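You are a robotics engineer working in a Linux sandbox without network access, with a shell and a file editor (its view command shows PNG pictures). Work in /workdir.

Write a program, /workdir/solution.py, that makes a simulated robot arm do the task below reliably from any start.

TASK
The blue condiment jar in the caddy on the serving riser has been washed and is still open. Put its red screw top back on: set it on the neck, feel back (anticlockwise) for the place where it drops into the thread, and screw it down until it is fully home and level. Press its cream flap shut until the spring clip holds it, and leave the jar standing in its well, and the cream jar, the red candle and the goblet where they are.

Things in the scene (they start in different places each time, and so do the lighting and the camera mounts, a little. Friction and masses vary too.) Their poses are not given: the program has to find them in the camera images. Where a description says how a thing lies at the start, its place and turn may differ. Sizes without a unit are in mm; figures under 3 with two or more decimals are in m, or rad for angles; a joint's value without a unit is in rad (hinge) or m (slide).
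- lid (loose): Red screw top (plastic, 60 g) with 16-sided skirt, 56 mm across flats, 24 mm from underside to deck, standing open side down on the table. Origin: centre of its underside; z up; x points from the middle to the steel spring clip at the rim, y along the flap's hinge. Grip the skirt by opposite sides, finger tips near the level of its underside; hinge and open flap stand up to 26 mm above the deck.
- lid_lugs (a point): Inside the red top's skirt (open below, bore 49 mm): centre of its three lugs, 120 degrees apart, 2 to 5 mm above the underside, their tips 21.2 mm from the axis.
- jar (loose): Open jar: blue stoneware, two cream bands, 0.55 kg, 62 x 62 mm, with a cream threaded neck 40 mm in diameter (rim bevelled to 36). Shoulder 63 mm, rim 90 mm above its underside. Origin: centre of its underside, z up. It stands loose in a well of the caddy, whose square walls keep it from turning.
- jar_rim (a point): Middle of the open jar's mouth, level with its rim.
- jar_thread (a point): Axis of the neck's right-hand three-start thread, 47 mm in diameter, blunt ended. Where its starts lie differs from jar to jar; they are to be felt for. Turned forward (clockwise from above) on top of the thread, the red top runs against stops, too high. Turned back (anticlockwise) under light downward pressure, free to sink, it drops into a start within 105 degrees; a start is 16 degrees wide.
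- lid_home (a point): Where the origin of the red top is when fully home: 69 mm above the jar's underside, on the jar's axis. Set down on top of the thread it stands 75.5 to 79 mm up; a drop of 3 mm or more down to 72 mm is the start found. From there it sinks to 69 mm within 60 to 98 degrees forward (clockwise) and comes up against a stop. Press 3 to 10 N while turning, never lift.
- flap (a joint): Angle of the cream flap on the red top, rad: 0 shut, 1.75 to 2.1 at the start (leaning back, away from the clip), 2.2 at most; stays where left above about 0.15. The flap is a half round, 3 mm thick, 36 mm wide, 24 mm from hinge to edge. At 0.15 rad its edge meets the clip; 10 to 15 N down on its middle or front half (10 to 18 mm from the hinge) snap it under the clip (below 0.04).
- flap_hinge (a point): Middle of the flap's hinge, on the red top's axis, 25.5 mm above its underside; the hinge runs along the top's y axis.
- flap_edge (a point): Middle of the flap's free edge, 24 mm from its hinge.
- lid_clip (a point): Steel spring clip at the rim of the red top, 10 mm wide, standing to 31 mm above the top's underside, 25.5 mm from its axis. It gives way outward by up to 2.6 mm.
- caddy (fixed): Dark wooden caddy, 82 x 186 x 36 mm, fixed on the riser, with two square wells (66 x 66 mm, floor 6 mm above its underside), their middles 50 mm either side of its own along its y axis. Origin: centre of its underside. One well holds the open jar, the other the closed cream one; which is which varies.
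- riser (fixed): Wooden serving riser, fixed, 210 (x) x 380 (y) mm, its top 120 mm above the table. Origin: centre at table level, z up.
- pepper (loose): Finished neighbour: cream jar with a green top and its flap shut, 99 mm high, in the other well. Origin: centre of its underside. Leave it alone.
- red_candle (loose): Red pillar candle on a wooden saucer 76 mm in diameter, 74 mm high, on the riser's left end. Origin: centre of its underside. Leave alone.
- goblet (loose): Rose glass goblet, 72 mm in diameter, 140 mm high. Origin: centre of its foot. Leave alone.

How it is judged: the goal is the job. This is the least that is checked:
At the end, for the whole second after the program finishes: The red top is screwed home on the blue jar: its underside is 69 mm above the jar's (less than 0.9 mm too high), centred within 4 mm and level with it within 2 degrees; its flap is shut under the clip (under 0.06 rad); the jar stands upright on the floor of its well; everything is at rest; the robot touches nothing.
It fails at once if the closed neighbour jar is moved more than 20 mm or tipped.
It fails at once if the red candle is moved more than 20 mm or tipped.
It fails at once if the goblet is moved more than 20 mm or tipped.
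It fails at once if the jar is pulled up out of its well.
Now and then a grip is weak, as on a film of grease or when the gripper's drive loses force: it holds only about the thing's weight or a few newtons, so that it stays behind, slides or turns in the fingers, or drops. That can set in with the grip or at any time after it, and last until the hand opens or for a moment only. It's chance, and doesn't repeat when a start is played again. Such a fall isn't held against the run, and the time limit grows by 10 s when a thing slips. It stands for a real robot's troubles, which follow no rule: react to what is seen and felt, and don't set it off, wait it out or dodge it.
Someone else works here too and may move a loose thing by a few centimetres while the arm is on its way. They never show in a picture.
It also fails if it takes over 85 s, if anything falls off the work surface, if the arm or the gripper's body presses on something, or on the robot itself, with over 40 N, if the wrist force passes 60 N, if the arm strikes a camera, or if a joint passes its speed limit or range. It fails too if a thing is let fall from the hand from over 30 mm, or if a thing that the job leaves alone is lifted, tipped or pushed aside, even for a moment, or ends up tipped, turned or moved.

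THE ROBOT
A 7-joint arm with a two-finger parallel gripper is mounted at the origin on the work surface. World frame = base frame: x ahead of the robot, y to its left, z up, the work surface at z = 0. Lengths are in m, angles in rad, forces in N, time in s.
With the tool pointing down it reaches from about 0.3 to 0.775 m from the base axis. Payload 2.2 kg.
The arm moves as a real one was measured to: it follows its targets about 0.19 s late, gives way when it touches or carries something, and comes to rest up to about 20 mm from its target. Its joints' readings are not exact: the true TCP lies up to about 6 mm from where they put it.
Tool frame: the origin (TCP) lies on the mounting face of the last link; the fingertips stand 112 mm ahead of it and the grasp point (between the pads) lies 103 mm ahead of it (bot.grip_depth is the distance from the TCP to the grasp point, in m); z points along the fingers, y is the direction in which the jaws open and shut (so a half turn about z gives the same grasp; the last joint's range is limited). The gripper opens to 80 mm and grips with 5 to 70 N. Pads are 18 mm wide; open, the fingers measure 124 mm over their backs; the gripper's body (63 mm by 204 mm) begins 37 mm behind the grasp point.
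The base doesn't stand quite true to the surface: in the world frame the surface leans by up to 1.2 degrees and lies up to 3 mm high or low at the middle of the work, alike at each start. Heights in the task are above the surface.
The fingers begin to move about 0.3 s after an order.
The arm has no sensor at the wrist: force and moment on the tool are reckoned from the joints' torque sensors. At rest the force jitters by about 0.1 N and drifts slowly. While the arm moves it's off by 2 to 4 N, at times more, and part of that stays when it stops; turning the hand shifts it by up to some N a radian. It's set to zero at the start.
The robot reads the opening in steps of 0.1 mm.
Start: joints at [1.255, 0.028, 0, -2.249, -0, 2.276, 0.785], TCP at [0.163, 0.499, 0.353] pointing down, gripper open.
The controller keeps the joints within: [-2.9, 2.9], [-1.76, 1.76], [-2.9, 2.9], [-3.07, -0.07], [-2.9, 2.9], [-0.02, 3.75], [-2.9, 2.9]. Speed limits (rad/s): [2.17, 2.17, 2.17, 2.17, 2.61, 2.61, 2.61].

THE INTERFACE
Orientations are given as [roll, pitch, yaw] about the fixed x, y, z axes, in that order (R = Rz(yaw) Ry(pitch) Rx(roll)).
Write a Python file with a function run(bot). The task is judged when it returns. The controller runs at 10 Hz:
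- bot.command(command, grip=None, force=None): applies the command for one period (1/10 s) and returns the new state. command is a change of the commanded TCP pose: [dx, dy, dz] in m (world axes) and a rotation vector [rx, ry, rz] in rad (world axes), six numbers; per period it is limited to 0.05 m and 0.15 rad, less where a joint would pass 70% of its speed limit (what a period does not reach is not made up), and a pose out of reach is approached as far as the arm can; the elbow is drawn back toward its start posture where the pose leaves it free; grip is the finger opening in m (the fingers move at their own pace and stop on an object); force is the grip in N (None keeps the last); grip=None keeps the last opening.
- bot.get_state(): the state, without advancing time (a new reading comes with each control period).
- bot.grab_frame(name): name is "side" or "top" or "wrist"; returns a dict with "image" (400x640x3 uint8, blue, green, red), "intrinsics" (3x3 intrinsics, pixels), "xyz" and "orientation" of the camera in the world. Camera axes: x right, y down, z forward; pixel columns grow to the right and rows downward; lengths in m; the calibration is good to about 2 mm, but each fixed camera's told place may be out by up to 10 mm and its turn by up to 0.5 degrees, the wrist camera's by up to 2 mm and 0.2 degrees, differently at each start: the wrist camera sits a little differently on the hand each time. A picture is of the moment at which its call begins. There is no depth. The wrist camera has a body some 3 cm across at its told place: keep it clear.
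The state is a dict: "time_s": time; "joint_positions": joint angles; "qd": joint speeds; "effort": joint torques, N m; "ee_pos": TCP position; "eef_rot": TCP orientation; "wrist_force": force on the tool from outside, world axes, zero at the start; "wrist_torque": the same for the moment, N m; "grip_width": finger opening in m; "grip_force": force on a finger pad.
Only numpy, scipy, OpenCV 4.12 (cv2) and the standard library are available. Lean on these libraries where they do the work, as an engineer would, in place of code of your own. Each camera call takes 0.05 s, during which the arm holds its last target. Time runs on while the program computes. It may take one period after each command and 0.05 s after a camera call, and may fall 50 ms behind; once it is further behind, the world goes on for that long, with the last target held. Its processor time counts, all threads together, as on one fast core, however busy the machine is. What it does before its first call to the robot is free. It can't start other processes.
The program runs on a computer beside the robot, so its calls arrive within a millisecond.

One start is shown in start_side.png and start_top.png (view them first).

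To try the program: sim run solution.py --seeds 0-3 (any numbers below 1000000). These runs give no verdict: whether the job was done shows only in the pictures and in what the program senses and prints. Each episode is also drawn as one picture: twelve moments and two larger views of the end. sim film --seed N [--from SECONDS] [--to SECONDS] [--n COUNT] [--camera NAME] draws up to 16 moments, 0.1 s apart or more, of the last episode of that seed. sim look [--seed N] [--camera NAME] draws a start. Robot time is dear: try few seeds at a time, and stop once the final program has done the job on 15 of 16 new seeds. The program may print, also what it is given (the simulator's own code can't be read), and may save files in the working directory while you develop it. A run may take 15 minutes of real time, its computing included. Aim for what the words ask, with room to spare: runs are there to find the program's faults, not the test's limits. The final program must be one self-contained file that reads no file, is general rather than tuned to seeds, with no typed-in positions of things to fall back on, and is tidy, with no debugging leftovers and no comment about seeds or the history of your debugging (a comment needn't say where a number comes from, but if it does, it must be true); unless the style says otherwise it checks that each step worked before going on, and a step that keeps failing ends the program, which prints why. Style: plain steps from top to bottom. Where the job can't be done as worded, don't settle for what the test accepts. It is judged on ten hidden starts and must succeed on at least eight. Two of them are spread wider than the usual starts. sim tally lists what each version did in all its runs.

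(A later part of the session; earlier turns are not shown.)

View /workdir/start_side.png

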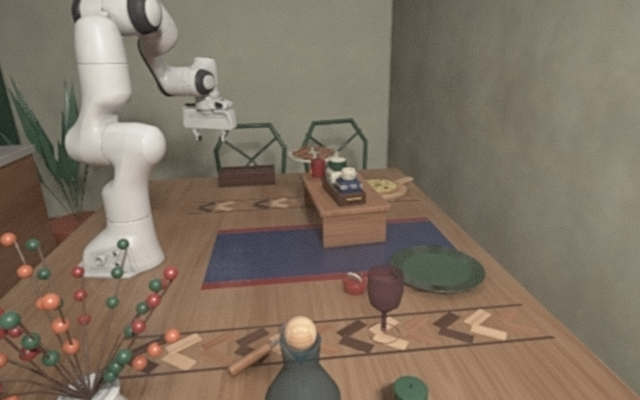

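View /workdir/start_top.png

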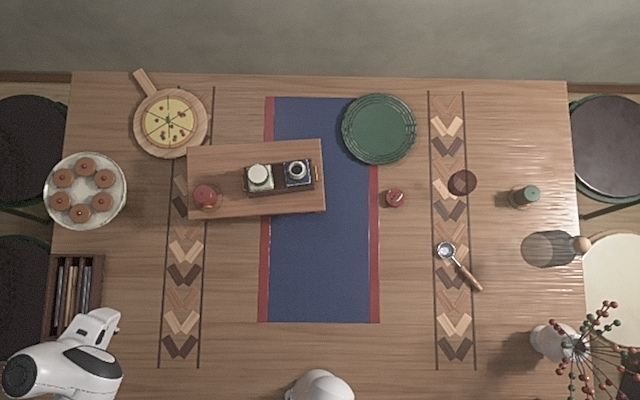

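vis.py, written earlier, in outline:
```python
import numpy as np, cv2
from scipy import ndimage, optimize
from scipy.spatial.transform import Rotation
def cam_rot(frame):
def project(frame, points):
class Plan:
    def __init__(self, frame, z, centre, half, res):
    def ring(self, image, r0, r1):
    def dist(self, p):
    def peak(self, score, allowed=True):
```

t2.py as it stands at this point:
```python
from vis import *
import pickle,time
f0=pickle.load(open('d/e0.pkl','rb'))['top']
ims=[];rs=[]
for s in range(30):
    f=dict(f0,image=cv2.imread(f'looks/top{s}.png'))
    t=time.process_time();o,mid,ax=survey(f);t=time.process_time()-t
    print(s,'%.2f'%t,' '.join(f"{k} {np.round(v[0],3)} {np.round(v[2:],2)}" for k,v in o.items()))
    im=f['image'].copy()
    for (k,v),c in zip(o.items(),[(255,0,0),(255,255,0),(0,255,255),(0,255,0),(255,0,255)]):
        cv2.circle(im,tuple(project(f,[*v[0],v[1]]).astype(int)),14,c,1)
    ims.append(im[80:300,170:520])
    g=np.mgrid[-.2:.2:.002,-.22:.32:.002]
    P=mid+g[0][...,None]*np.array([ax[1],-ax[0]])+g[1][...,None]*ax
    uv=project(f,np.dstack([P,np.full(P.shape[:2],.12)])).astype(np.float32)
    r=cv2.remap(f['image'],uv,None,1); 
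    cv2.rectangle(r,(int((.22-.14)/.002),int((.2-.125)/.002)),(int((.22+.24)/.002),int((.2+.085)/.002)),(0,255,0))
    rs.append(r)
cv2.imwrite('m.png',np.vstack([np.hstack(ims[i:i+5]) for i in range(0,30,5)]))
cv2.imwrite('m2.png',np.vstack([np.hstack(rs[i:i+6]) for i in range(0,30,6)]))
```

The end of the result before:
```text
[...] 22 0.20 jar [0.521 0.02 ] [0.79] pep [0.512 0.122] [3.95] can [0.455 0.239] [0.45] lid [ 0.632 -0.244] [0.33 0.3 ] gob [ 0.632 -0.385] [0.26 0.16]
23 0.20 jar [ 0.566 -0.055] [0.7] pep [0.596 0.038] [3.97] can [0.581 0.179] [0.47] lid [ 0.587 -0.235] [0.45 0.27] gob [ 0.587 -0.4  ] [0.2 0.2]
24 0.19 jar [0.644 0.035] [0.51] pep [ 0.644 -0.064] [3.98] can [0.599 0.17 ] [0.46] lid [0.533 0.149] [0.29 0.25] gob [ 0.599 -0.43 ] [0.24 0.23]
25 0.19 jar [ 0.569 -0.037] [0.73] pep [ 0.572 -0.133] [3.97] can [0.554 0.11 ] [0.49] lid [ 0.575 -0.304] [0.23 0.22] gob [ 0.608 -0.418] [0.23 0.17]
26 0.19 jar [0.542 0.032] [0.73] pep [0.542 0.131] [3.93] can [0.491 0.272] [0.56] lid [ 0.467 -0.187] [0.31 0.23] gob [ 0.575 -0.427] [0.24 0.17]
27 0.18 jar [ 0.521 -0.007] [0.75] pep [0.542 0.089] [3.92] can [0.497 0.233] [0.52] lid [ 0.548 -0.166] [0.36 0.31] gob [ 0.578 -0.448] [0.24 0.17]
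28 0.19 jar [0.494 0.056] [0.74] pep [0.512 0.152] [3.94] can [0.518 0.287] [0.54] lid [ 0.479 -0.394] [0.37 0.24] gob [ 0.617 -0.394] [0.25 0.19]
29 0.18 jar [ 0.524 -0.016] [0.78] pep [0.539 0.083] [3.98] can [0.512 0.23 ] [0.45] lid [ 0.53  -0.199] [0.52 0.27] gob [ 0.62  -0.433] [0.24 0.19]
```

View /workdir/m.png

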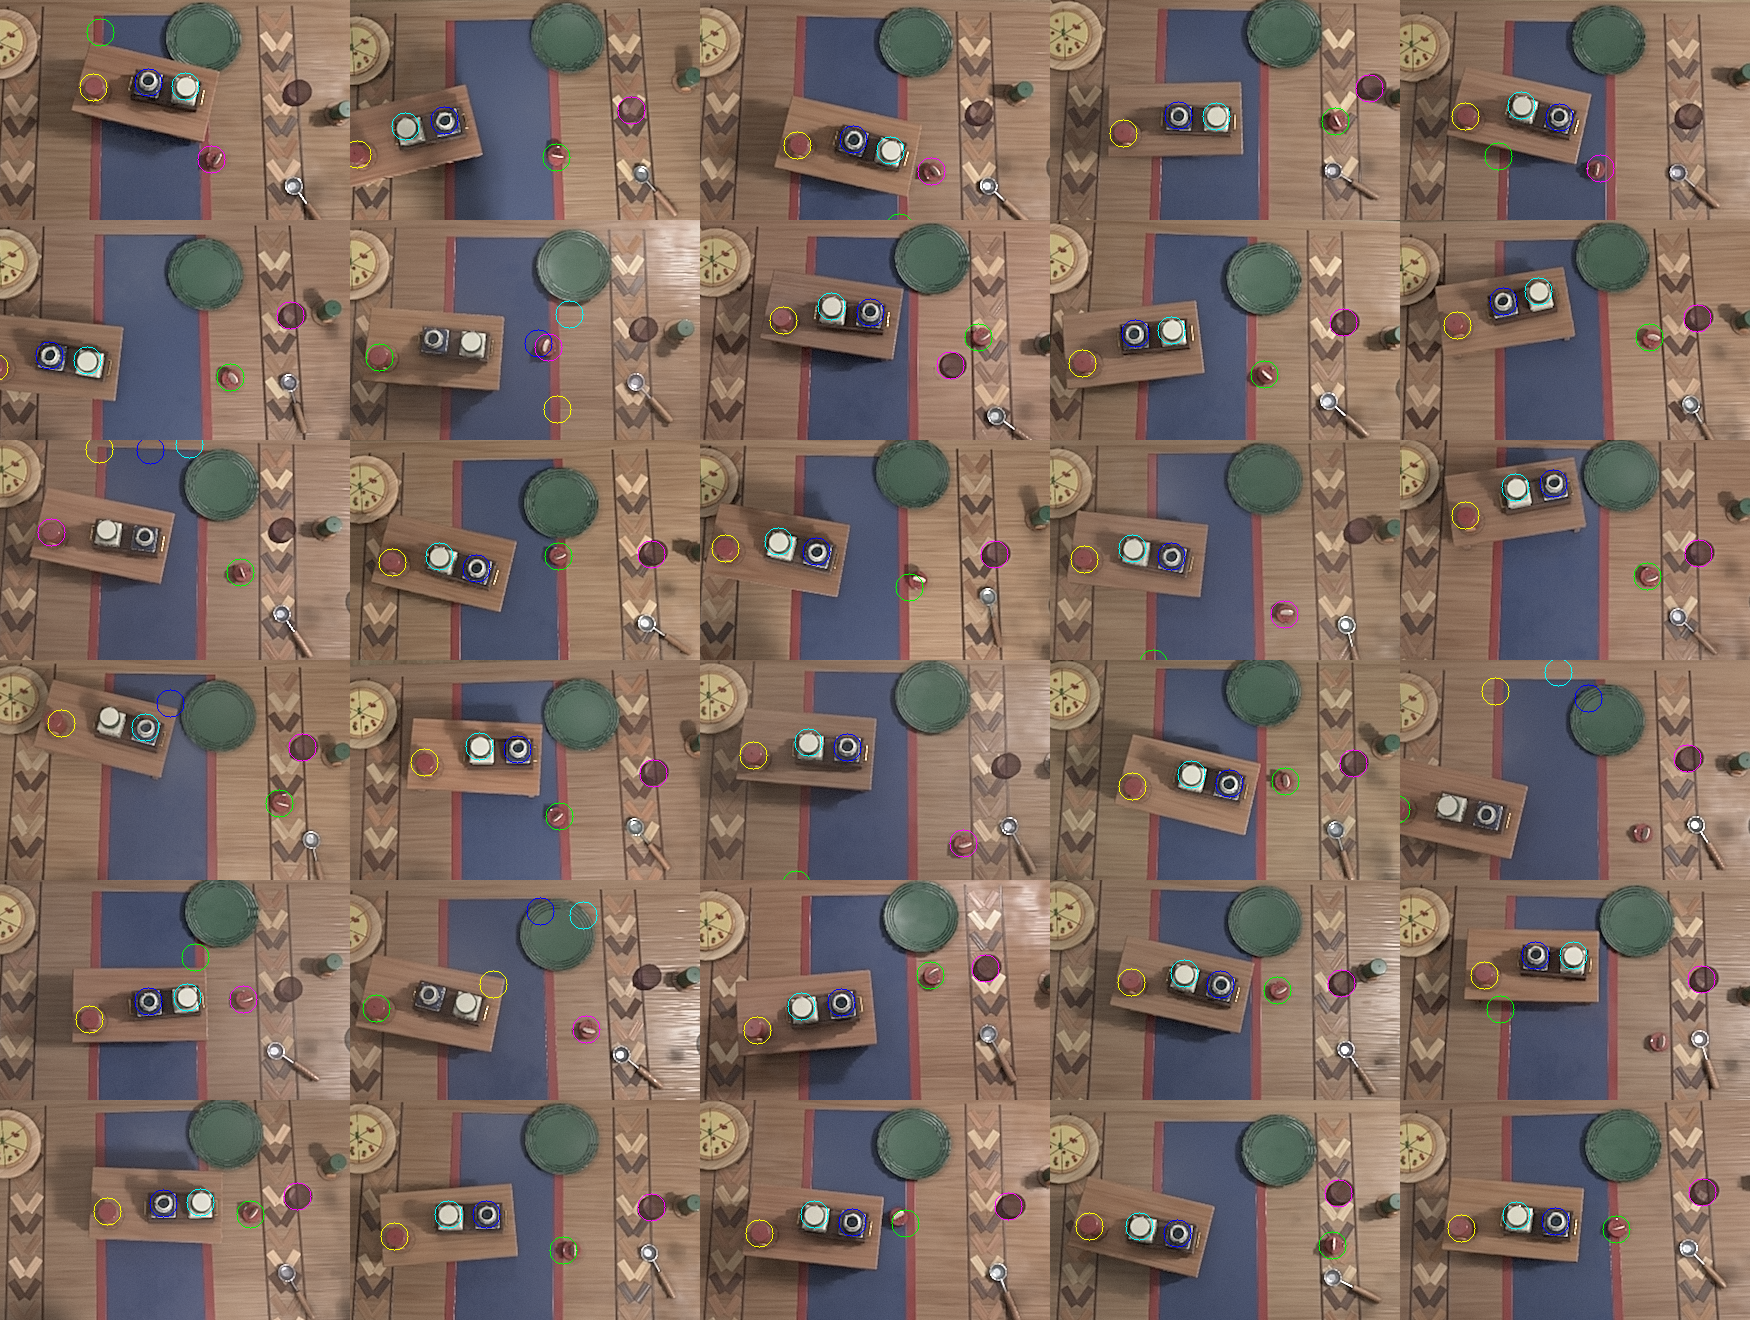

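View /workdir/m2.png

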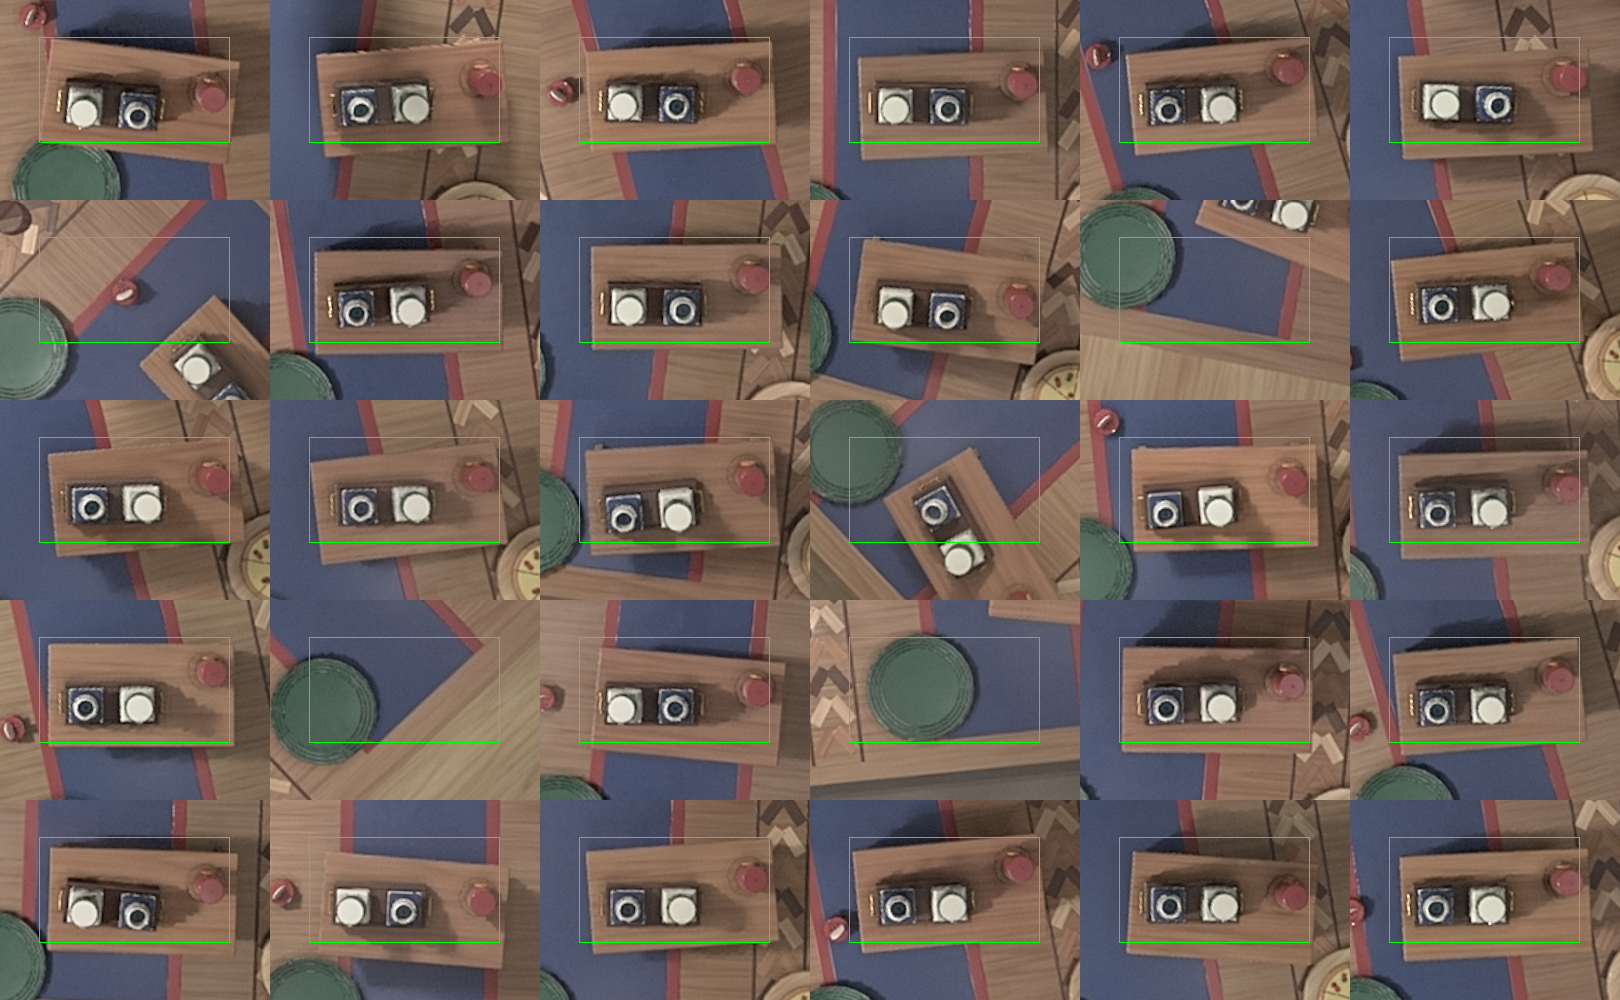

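```bash
cd /workdir; python3 - <<'E'
s=open('vis.py').read()
s=s[:s.index('W=((')]+'''
def disc(d,res):
    n=int(round(d/res))|1
    return cv2.getStructuringElement(cv2.MORPH_ELLIPSE,(n,n))
def rot2(a): return np.array([[np.cos(a),-np.sin(a)],[np.sin(a),np.cos(a)]])
def fit_riser(f,mid,yaw):
    best=(-1,)
    res=.003
    img=cv2.GaussianBlur(np.log(f['image'].astype(np.float32)+4),(0,0),.7)
    g=np.dstack(np.meshgrid(np.arange(-50,51)*res,np.arange(-80,81)*res,indexing='ij'))
    c0=mid+rot2(yaw)@[0,.06]
    for a in yaw+np.radians(np.arange(-15,15.1,1.5)):
        P=c0+g@rot2(a).T
        uv=project(f,np.dstack([P,np.full(P.shape[:2],.12)])).astype(np.float32)
        v=cv2.remap(img,uv,None,cv2.INTER_LINEAR)
        v=np.dstack([v[...,1],3*(v[...,2]-v[...,1]),3*(v[...,0]-v[...,1])])
        ex,ey=(np.minimum(np.linalg.norm(np.gradient(v,axis=k),axis=2),.08) for k in (0,1))
        ex,ey=ex-.5*ey,ey-.5*ex
        lx=cv2.blur(ex,(127,1)); ly=cv2.blur(ey,(1,71))
        sc=lx[:-70,63:-63]+lx[70:,63:-63]+ly[35:-35,:-126]+ly[35:-35,126:]
        i,j=np.unravel_index(sc.argmax(),sc.shape)
        if sc[i,j]>best[0]: best=(sc[i,j],P[i+35,j+63],a)
    return best
W=((0.52,0.0),(0.32,0.58),0.003)
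def survey(f):
    p=Plan(f,0.216,*W)
    ring=p.ring(p.light,.016,.022)
    sc=np.minimum(ring-p.ring(p.light,0,.011), ring-p.ring(p.light,.027,.032))
    jar,sj=p.peak(sc,p.ring(p.red,0,.03)<.15)
    sc=p.ring(p.light-2*np.abs(p.red),0,.022)-p.ring(p.light,.026,.05)*.3
    pep,sp=p.peak(sc,abs(p.dist(jar)-.1)<.012)
    mid=(jar+pep)/2; ax=(jar-pep)/np.linalg.norm(jar-pep); ax*=np.sign(ax[1])
    ris=fit_riser(f,mid,np.arctan2(-ax[0],ax[1]))
    p=Plan(f,0.194,*W)
    can,s_c=p.peak(p.ring(np.minimum(p.red,.6),0,.024),(p.dist(mid)<.26)&((p.xy-mid)@ax>.1))
    p=Plan(f,0.024,*W)
    filled=cv2.morphologyEx(p.red,cv2.MORPH_CLOSE,disc(.027,p.res))
    body=cv2.morphologyEx(filled,cv2.MORPH_OPEN,disc(.045,p.res))
    can0=f['xyz'][:2]+(can-f['xyz'][:2])*(f['xyz'][2]-.024)/(f['xyz'][2]-.18)
    sc=p.ring(body,0,.024)-p.ring(np.maximum(body,.28),.036,.045)+p.ring(filled-p.red,0,.018).clip(0,.1)
    lid,sl=p.peak(sc,p.dist(can0)>.06)
    _,sl2=p.peak(sc,(p.dist(can0)>.06)&(p.dist(lid)>.05))
    p=Plan(f,0.11,*W)
    rose=np.clip(np.minimum(p.red+1.5*p.blue,p.red-.1),-.1,.25)
    rose=cv2.morphologyEx(rose,cv2.MORPH_OPEN,disc(.045,p.res))
    sc=p.ring(rose,0,.033)-p.ring(rose,.042,.055)+.1*(p.ring(p.light,.042,.055)-p.ring(p.light,0,.033)).clip(-1,.5)
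    up=lambda q,z0:f['xyz'][:2]+(q-f['xyz'][:2])*(f['xyz'][2]-.11)/(f['xyz'][2]-z0)
    ok=(p.dist(up(can,.18))>.06)&(p.dist(up(lid,.024))>.04)&(p.dist(mid)>.12)
    gob,sg=p.peak(sc,ok)
    _,sg2=p.peak(sc,ok&(p.dist(gob)>.06))
    return dict(jar=(jar,.216,sj),pep=(pep,.216,sp),can=(can,.194,s_c),lid=(lid,.024,sl,sl2),gob=(gob,.11,sg,sg2)),ris
'''
open('vis.py','w').write(s)
E
cat > t2.py <<'E'
from vis import *
import pickle,time
f0=pickle.load(open('d/e0.pkl','rb'))['top']
ims=[];rs=[]
for s in range(30):
    f=dict(f0,image=cv2.imread(f'looks/top{s}.png'))
    t=time.process_time();o,ris=survey(f);t=time.process_time()-t
    print(s,'%.2f'%t,' '.join(f"{k} {np.round(v[0],3)} {np.round(v[2:],2)}" for k,v in o.items() if k in('jar','lid','gob')), np.round((o['lid'][0]-ris[1])@rot2(ris[2])+[0,.19],3), round(np.linalg.norm(o['lid'][0]-o['gob'][0]),3))
    im=f['image'].copy()
    for (k,v),c in zip(o.items(),[(255,0,0),(255,255,0),(0,255,255),(0,255,0),(255,0,255)]):
        cv2.circle(im,tuple(project(f,[*v[0],v[1]]).astype(int)),14,c,1)
    c=ris[1]+np.array([[1,1],[1,-1],[-1,-1],[-1,1]])*[.105,.19]@rot2(ris[2]).T
    cv2.polylines(im,[project(f,np.c_[c,[.12]*4]).round().astype(np.int32)],True,(255,255,255))
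    ims.append(im[80:300,170:520])
cv2.imwrite('m.png',np.vstack([np.hstack(ims[i:i+5]) for i in range(0,30,5)]))
E
python3 t2.py
```

View /workdir/m.png

```text
0 0.36 jar [0.632 0.002] [0.73] lid [ 0.44  -0.184] [0.29 0.05] gob [ 0.617 -0.412] [0.2  0.05] [-0.142 -0.047] 0.289
1 0.30 jar [0.527 0.14 ] [0.85] lid [ 0.449 -0.166] [0.27 0.01] gob [ 0.569 -0.37 ] [0.16 0.05] [-0.148 -0.203] 0.237
2 0.30 jar [ 0.476 -0.01 ] [0.82] lid [ 0.401 -0.238] [0.24 0.03] gob [ 0.557 -0.361] [0.13 0.05] [-0.022 -0.064] 0.199
3 0.29 jar [0.539 0.053] [0.84] lid [ 0.551 -0.406] [0.26 0.01] gob [ 0.632 -0.484] [0.21 0.12] [ 0.011 -0.281] 0.112
4 0.30 jar [ 0.536 -0.025] [0.7] lid [ 0.41  -0.139] [0.19 0.01] gob [ 0.551 -0.388] [0.13 0.1 ] [-0.103 -0.059] 0.286
5 0.30 jar [0.491 0.254] [0.98] lid [ 0.44  -0.232] [0.24 0.  ] gob [ 0.611 -0.4  ] [0.19 0.05] [ 0.006 -0.322] 0.24
6 0.30 jar [0.533 0.17 ] [0.7] lid [ 0.536 -0.145] [ 0.23 -0.02] gob [ 0.569 -0.4  ] [0.13 0.06] [ 0.033 -0.133] 0.257
7 0.29 jar [ 0.602 -0.055] [0.67] lid [ 0.563 -0.394] [0.19 0.04] gob [ 0.47  -0.283] [0.21 0.08] [ 0.015 -0.252] 0.145
8 0.30 jar [0.545 0.167] [0.89] lid [ 0.455 -0.181] [0.27 0.07] gob [ 0.59  -0.409] [0.2 0.1] [-0.11  -0.172] 0.265
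9 0.31 jar [0.632 0.119] [0.85] lid [ 0.56  -0.304] [0.28 0.05] gob [ 0.605 -0.421] [0.23 0.05] [-0.14 -0.22] 0.125
10 0.30 jar [0.59  0.014] [0.68] lid [ 0.518 -0.271] [0.24 0.01] gob [ 0.629 -0.373] [0.18 0.06] [-0.011 -0.222] 0.151
11 0.29 jar [0.509 0.059] [0.85] lid [ 0.566 -0.175] [0.28 0.04] gob [ 0.557 -0.427] [0.23 0.09] [ 0.092 -0.121] 0.252
12 0.30 jar [0.551 0.083] [0.91] lid [ 0.497 -0.184] [0.28 0.04] gob [ 0.557 -0.406] [0.25 0.07] [-0.022 -0.205] 0.23
13 0.29 jar [0.539 0.071] [0.79] lid [ 0.398 -0.244] [0.19 0.  ] gob [ 0.623 -0.445] [0.23 0.05] [-0.122 -0.239] 0.302
14 0.29 jar [ 0.734 -0.013] [0.77] lid [ 0.506 -0.292] [0.27 0.04] gob [ 0.56  -0.418] [0.25 0.05] [-0.266 -0.165] 0.137
15 0.29 jar [0.668 0.008] [0.66] lid [ 0.485 -0.388] [0.26 0.04] gob [ 0.635 -0.433] [0.24 0.08] [-0.076 -0.355] 0.157
16 0.30 jar [ 0.611 -0.049] [0.88] lid [ 0.449 -0.175] [0.31 0.05] gob [ 0.56  -0.433] [0.22 0.07] [-0.154 -0.061] 0.281
17 0.30 jar [0.617 0.005] [0.66] lid [ 0.362 -0.331] [ 0.21 -0.02] gob [ 0.581 -0.439] [0.16 0.06] [-0.23  -0.283] 0.244
18 0.30 jar [ 0.518 -0.076] [0.84] lid [ 0.551 -0.247] [0.21 0.06] gob [ 0.587 -0.433] [0.24 0.1 ] [ 0.079 -0.074] 0.189
19 0.30 jar [0.443 0.161] [0.75] lid [ 0.398 -0.271] [0.19 0.01] gob [ 0.602 -0.391] [0.2  0.04] [ 0.057 -0.351] 0.237
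20 0.30 jar [0.524 0.002] [0.83] lid [ 0.557 -0.283] [0.16 0.  ] gob [ 0.569 -0.388] [0.16 0.06] [ 0.012 -0.124] 0.106
21 0.30 jar [0.545 0.182] [0.71] lid [ 0.47  -0.253] [0.21 0.01] gob [ 0.605 -0.415] [0.19 0.06] [ 0.012 -0.262] 0.211
22 0.30 jar [0.521 0.02 ] [0.79] lid [ 0.635 -0.247] [0.2  0.11] gob [ 0.632 -0.385] [0.23 0.08] [ 0.087 -0.191] 0.138
23 0.30 jar [ 0.566 -0.055] [0.7] lid [ 0.584 -0.232] [0.28 0.02] gob [ 0.59  -0.403] [0.14 0.06] [ 0.046 -0.085] 0.171
24 0.30 jar [0.647 0.035] [0.7] lid [ 0.431 -0.325] [0.13 0.03] gob [ 0.602 -0.433] [0.18 0.08] [-0.208 -0.193] 0.202
25 0.30 jar [ 0.572 -0.037] [0.78] lid [ 0.572 -0.304] [0.2  0.03] gob [ 0.608 -0.418] [0.2  0.09] [-0.006 -0.092] 0.12
26 0.31 jar [0.542 0.032] [0.73] lid [ 0.467 -0.202] [0.26 0.03] gob [ 0.575 -0.427] [0.22 0.08] [-0.099 -0.147] 0.25
27 0.30 jar [ 0.521 -0.007] [0.75] lid [ 0.566 -0.142] [0.22 0.02] gob [ 0.578 -0.451] [0.22 0.09] [ 0.057 -0.045] 0.309
28 0.23 jar [0.494 0.056] [0.74] lid [ 0.479 -0.391] [0.26 0.04] gob [ 0.62  -0.394] [0.23 0.12] [ 0.075 -0.357] 0.141
29 0.32 jar [ 0.524 -0.016] [0.78] lid [ 0.533 -0.202] [0.27 0.  ] gob [ 0.623 -0.436] [0.17 0.08] [ 0.009 -0.11 ] 0.251
```

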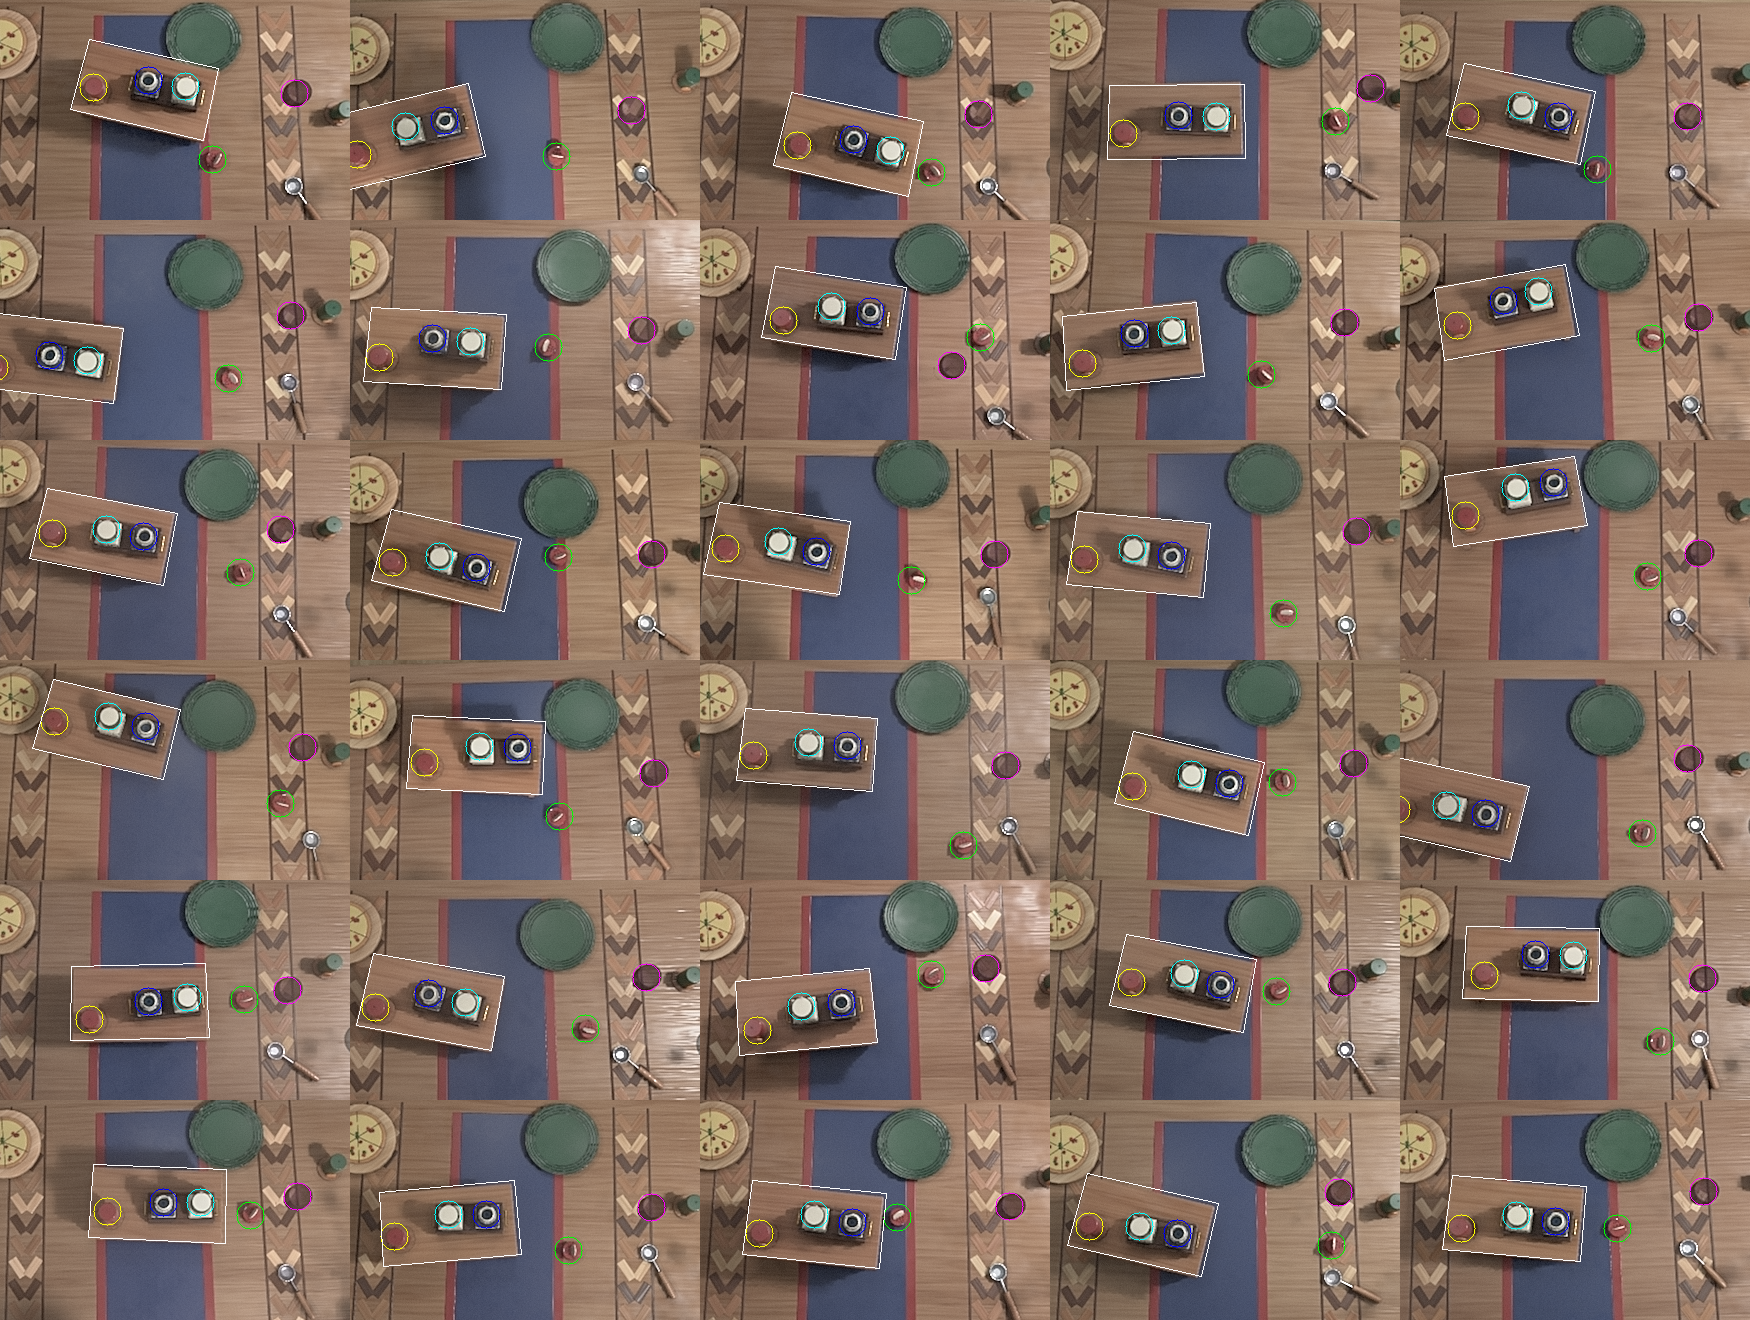

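```bash
cd /workdir; cat vis.py > e1.py; cat >> e1.py <<'E'
import pickle
def down(yaw): return Rotation.from_euler('xyz',[np.pi,0,yaw])
class Arm:
    def __init__(s,bot):
        s.bot=bot; s.st=bot.get_state(); s.cp=np.array(s.st['ee_pos']); s.cr=Rotation.from_euler('xyz',s.st['eef_rot']); s.log=[]; s.frames=[]; s.tag=''
        s.yaw=s.st['eef_rot'][2]; s.p=s.cp.copy(); s.op=np.zeros(3); s.orr=np.zeros(3)
    def step(s,p,yaw,grip=None,force=None,ki=0):
        s.p=np.array(p);s.yaw=yaw
        if ki:
            s.op+=ki*(s.p-s.st['ee_pos']); s.orr+=ki*(down(yaw)*Rotation.from_euler('xyz',s.st['eef_rot']).inv()).as_rotvec()
        p=s.p+s.op; r=Rotation.from_rotvec(s.orr)*down(yaw)
        s.st=s.bot.command(np.r_[p-s.cp,(r*s.cr.inv()).as_rotvec()],grip,force); s.cp=p; s.cr=r
        s.log.append(dict(s.st,cp=p,cr=r.as_rotvec(),p=s.p,yaw=yaw,tag=s.tag))
    def move(s,p,yaw,T):
        p0,y0=s.p.copy(),s.yaw; n=int(T*10)
        for i in range(1,n+1):
            u=i/n; u=u*u*(3-2*u); s.step(p0+u*(np.array(p)-p0),y0+u*(yaw-y0))
    def hold(s,T,ki=0,**k):
        for i in range(int(T*10)): s.step(s.p,s.yaw,ki=ki,**k)
    def snap(s,tag,cams=('wrist',)):
        for c in cams: s.frames.append(dict(s.bot.grab_frame(c),st=s.st,tag=tag,cam=c))
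def run(bot):
    a=Arm(bot); a.snap('start',('top','side'))
    o,ris=survey(a.frames[0]); print(o,ris)
    jar=o['jar'][0]; lid=o['lid'][0]
    a.tag='jar'; a.move([*jar,.45],.8,3); a.hold(1); a.snap('jar'); a.hold(2,.2); a.snap('jar')
    a.move([*jar,.38],.8,1); a.hold(.5); a.hold(1.5,.2); a.snap('jar',('wrist','side','top'))
    a.tag='ramps'
    for ax in range(3):
        p=a.p.copy()
        for d in list(range(1,13))+list(range(11,-13,-1))+list(range(-11,1)):
            a.step(p+np.eye(3)[ax]*d*.001,.8)
    a.tag='turn'
    for y in (2.6,-.9):
        a.move(a.p,y,2 if y>0 else 4); a.hold(.6); a.snap('jar'); a.hold(1.5,.2); a.snap('jar')
    a.tag='lid'; a.move([*lid,.38],-1.2,2); a.move([*lid,.30],-1.2,1);a.hold(.5); a.hold(1,.2); a.snap('lid')
    for y in (0,1.5): a.move([*lid,.30],y,1.5);a.hold(.5); a.hold(1,.2); a.snap('lid')
    a.move([*lid,.22],1.5,1);a.hold(.5); a.hold(1,.2); a.snap('lid')
    a.move([*lid,.17],1.5,1);a.hold(.5); a.hold(1,.2); a.snap('lid')
    a.move([*lid,.13],1.5,1);a.hold(.5); a.hold(1,.2); a.snap('lid',('wrist','side'))
    a.hold(1.5,grip=0.0,force=30); a.snap('grip',('wrist','side'))
    a.move([*lid,.2],1.5,1);a.hold(.5); a.snap('grip',('wrist','side'))
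    pickle.dump((a.log,a.frames),open('d/e1.pkl','wb'))
E
sim run e1.py --seeds 5
cat > p1.py <<'E'
import pickle,numpy as np,cv2
from scipy.spatial.transform import Rotation as R
log,fr=pickle.load(open('d/e1.pkl','rb'))
np.set_printoptions(precision=2,suppress=True,linewidth=200)
for f in fr:
    if f['cam']=='wrist':
        s=f['st'];Rt=R.from_euler('xyz',s['eef_rot']); Rc=R.from_euler('xyz',f['orientation'])
        print(f['tag'],s['ee_pos']*1e3,Rt.inv().apply(np.array(f['xyz'])-s['ee_pos'])*1e3,(Rt.inv()*Rc).as_euler('xyz',degrees=True),s['grip_width'])
w=[f['image'] for f in fr if f['cam']=='wrist']
print(len(w))
w=[w[i] for i in (1,2,4,6,7,8,9,10,11,12,13,14)]
cv2.imwrite('m.png',np.vstack([np.hstack(w[i:i+3]) for i in range(0,12,3)]))
try:
    import matplotlib; print('mpl')
except Exception as e: print(e)
E
python3 p1.py
```

View /workdir/m.png

```text
seed 5: ran (57.08 s, 0.08 s of it while the program computed)
  peaks (forces smoothed over 0.04 s; joint_speed as a share of its limit): {'wrist_N': 1.32, 'joint_speed': 0.56}
  printed:
    {'jar': (array([0.482, 0.26 ]), 0.216, 0.9632878303527832), 'pep': (array([0.464, 0.167]), 0.216, 4.024581432342529), 'can': (array([0.455, 0.407]), 0.194, 0.567564845085144), 'lid': (array([ 0.425, -0.232]), 0.024, 0.23864907026290894, 0.0003528185188770294), 'gob': (array([ 0.596, -0.403]), 0.11, 0.18389113247394562, 0.04575926810503006)} (np.float32(0.2236677), array([0.48861786, 0.28090507]), np.float64(-0.13882458203718456))
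seed 5 drawn, picture: /workdir/pics/film_2_5.png
1 run
jar [477.54 259.77 446.48] [71.7  -7.47 20.44] [-18.93   0.01  90.01] 0.0805
jar [482.58 260.31 449.94] [71.71 -7.48 20.44] [-18.93   0.01  90.01] 0.0805
jar [482.29 260.1  379.97] [71.7  -7.48 20.44] [-18.93   0.01  90.01] 0.0805
jar [477.01 255.48 376.99] [71.7  -7.48 20.43] [-18.93   0.01  90.01] 0.0805
jar [481.96 259.69 380.06] [71.7  -7.48 20.43] [-18.93   0.01  90.01] 0.0805
jar [482.71 260.52 379.96] [71.7  -7.48 20.43] [-18.93   0.01  90.01] 0.0805
jar [482.82 260.3  379.96] [71.7  -7.48 20.43] [-18.93   0.01  90.01] 0.0805
lid [ 424.72 -231.99  300.53] [71.69 -7.49 20.44] [-18.93   0.01  90.01] 0.0805
lid [ 424.78 -231.94  299.78] [71.69 -7.47 20.43] [-18.93   0.01  90.01] 0.0805
lid [ 424.7  -231.97  298.94] [71.7  -7.48 20.43] [-18.93   0.01  90.01] 0.0805
lid [ 424.89 -232.16  220.12] [71.71 -7.48 20.43] [-18.93   0.01  90.01] 0.0805
lid [ 424.81 -232.11  169.99] [71.7  -7.48 20.43] [-18.93   0.01  90.01] 0.0805
lid [ 426.18 -232.73  129.97] [71.7  -7.47 20.42] [-18.93   0.01  90.01] 0.0805
grip [ 426.35 -232.64  130.06] [71.71 -7.49 20.43] [-18.93   0.01  90.01] 0.05525
grip [ 431.78 -235.66  190.73] [71.71 -7.48 20.43] [-18.93   0.01  90.01] 0.054875
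15
No module named 'matplotlib'
```

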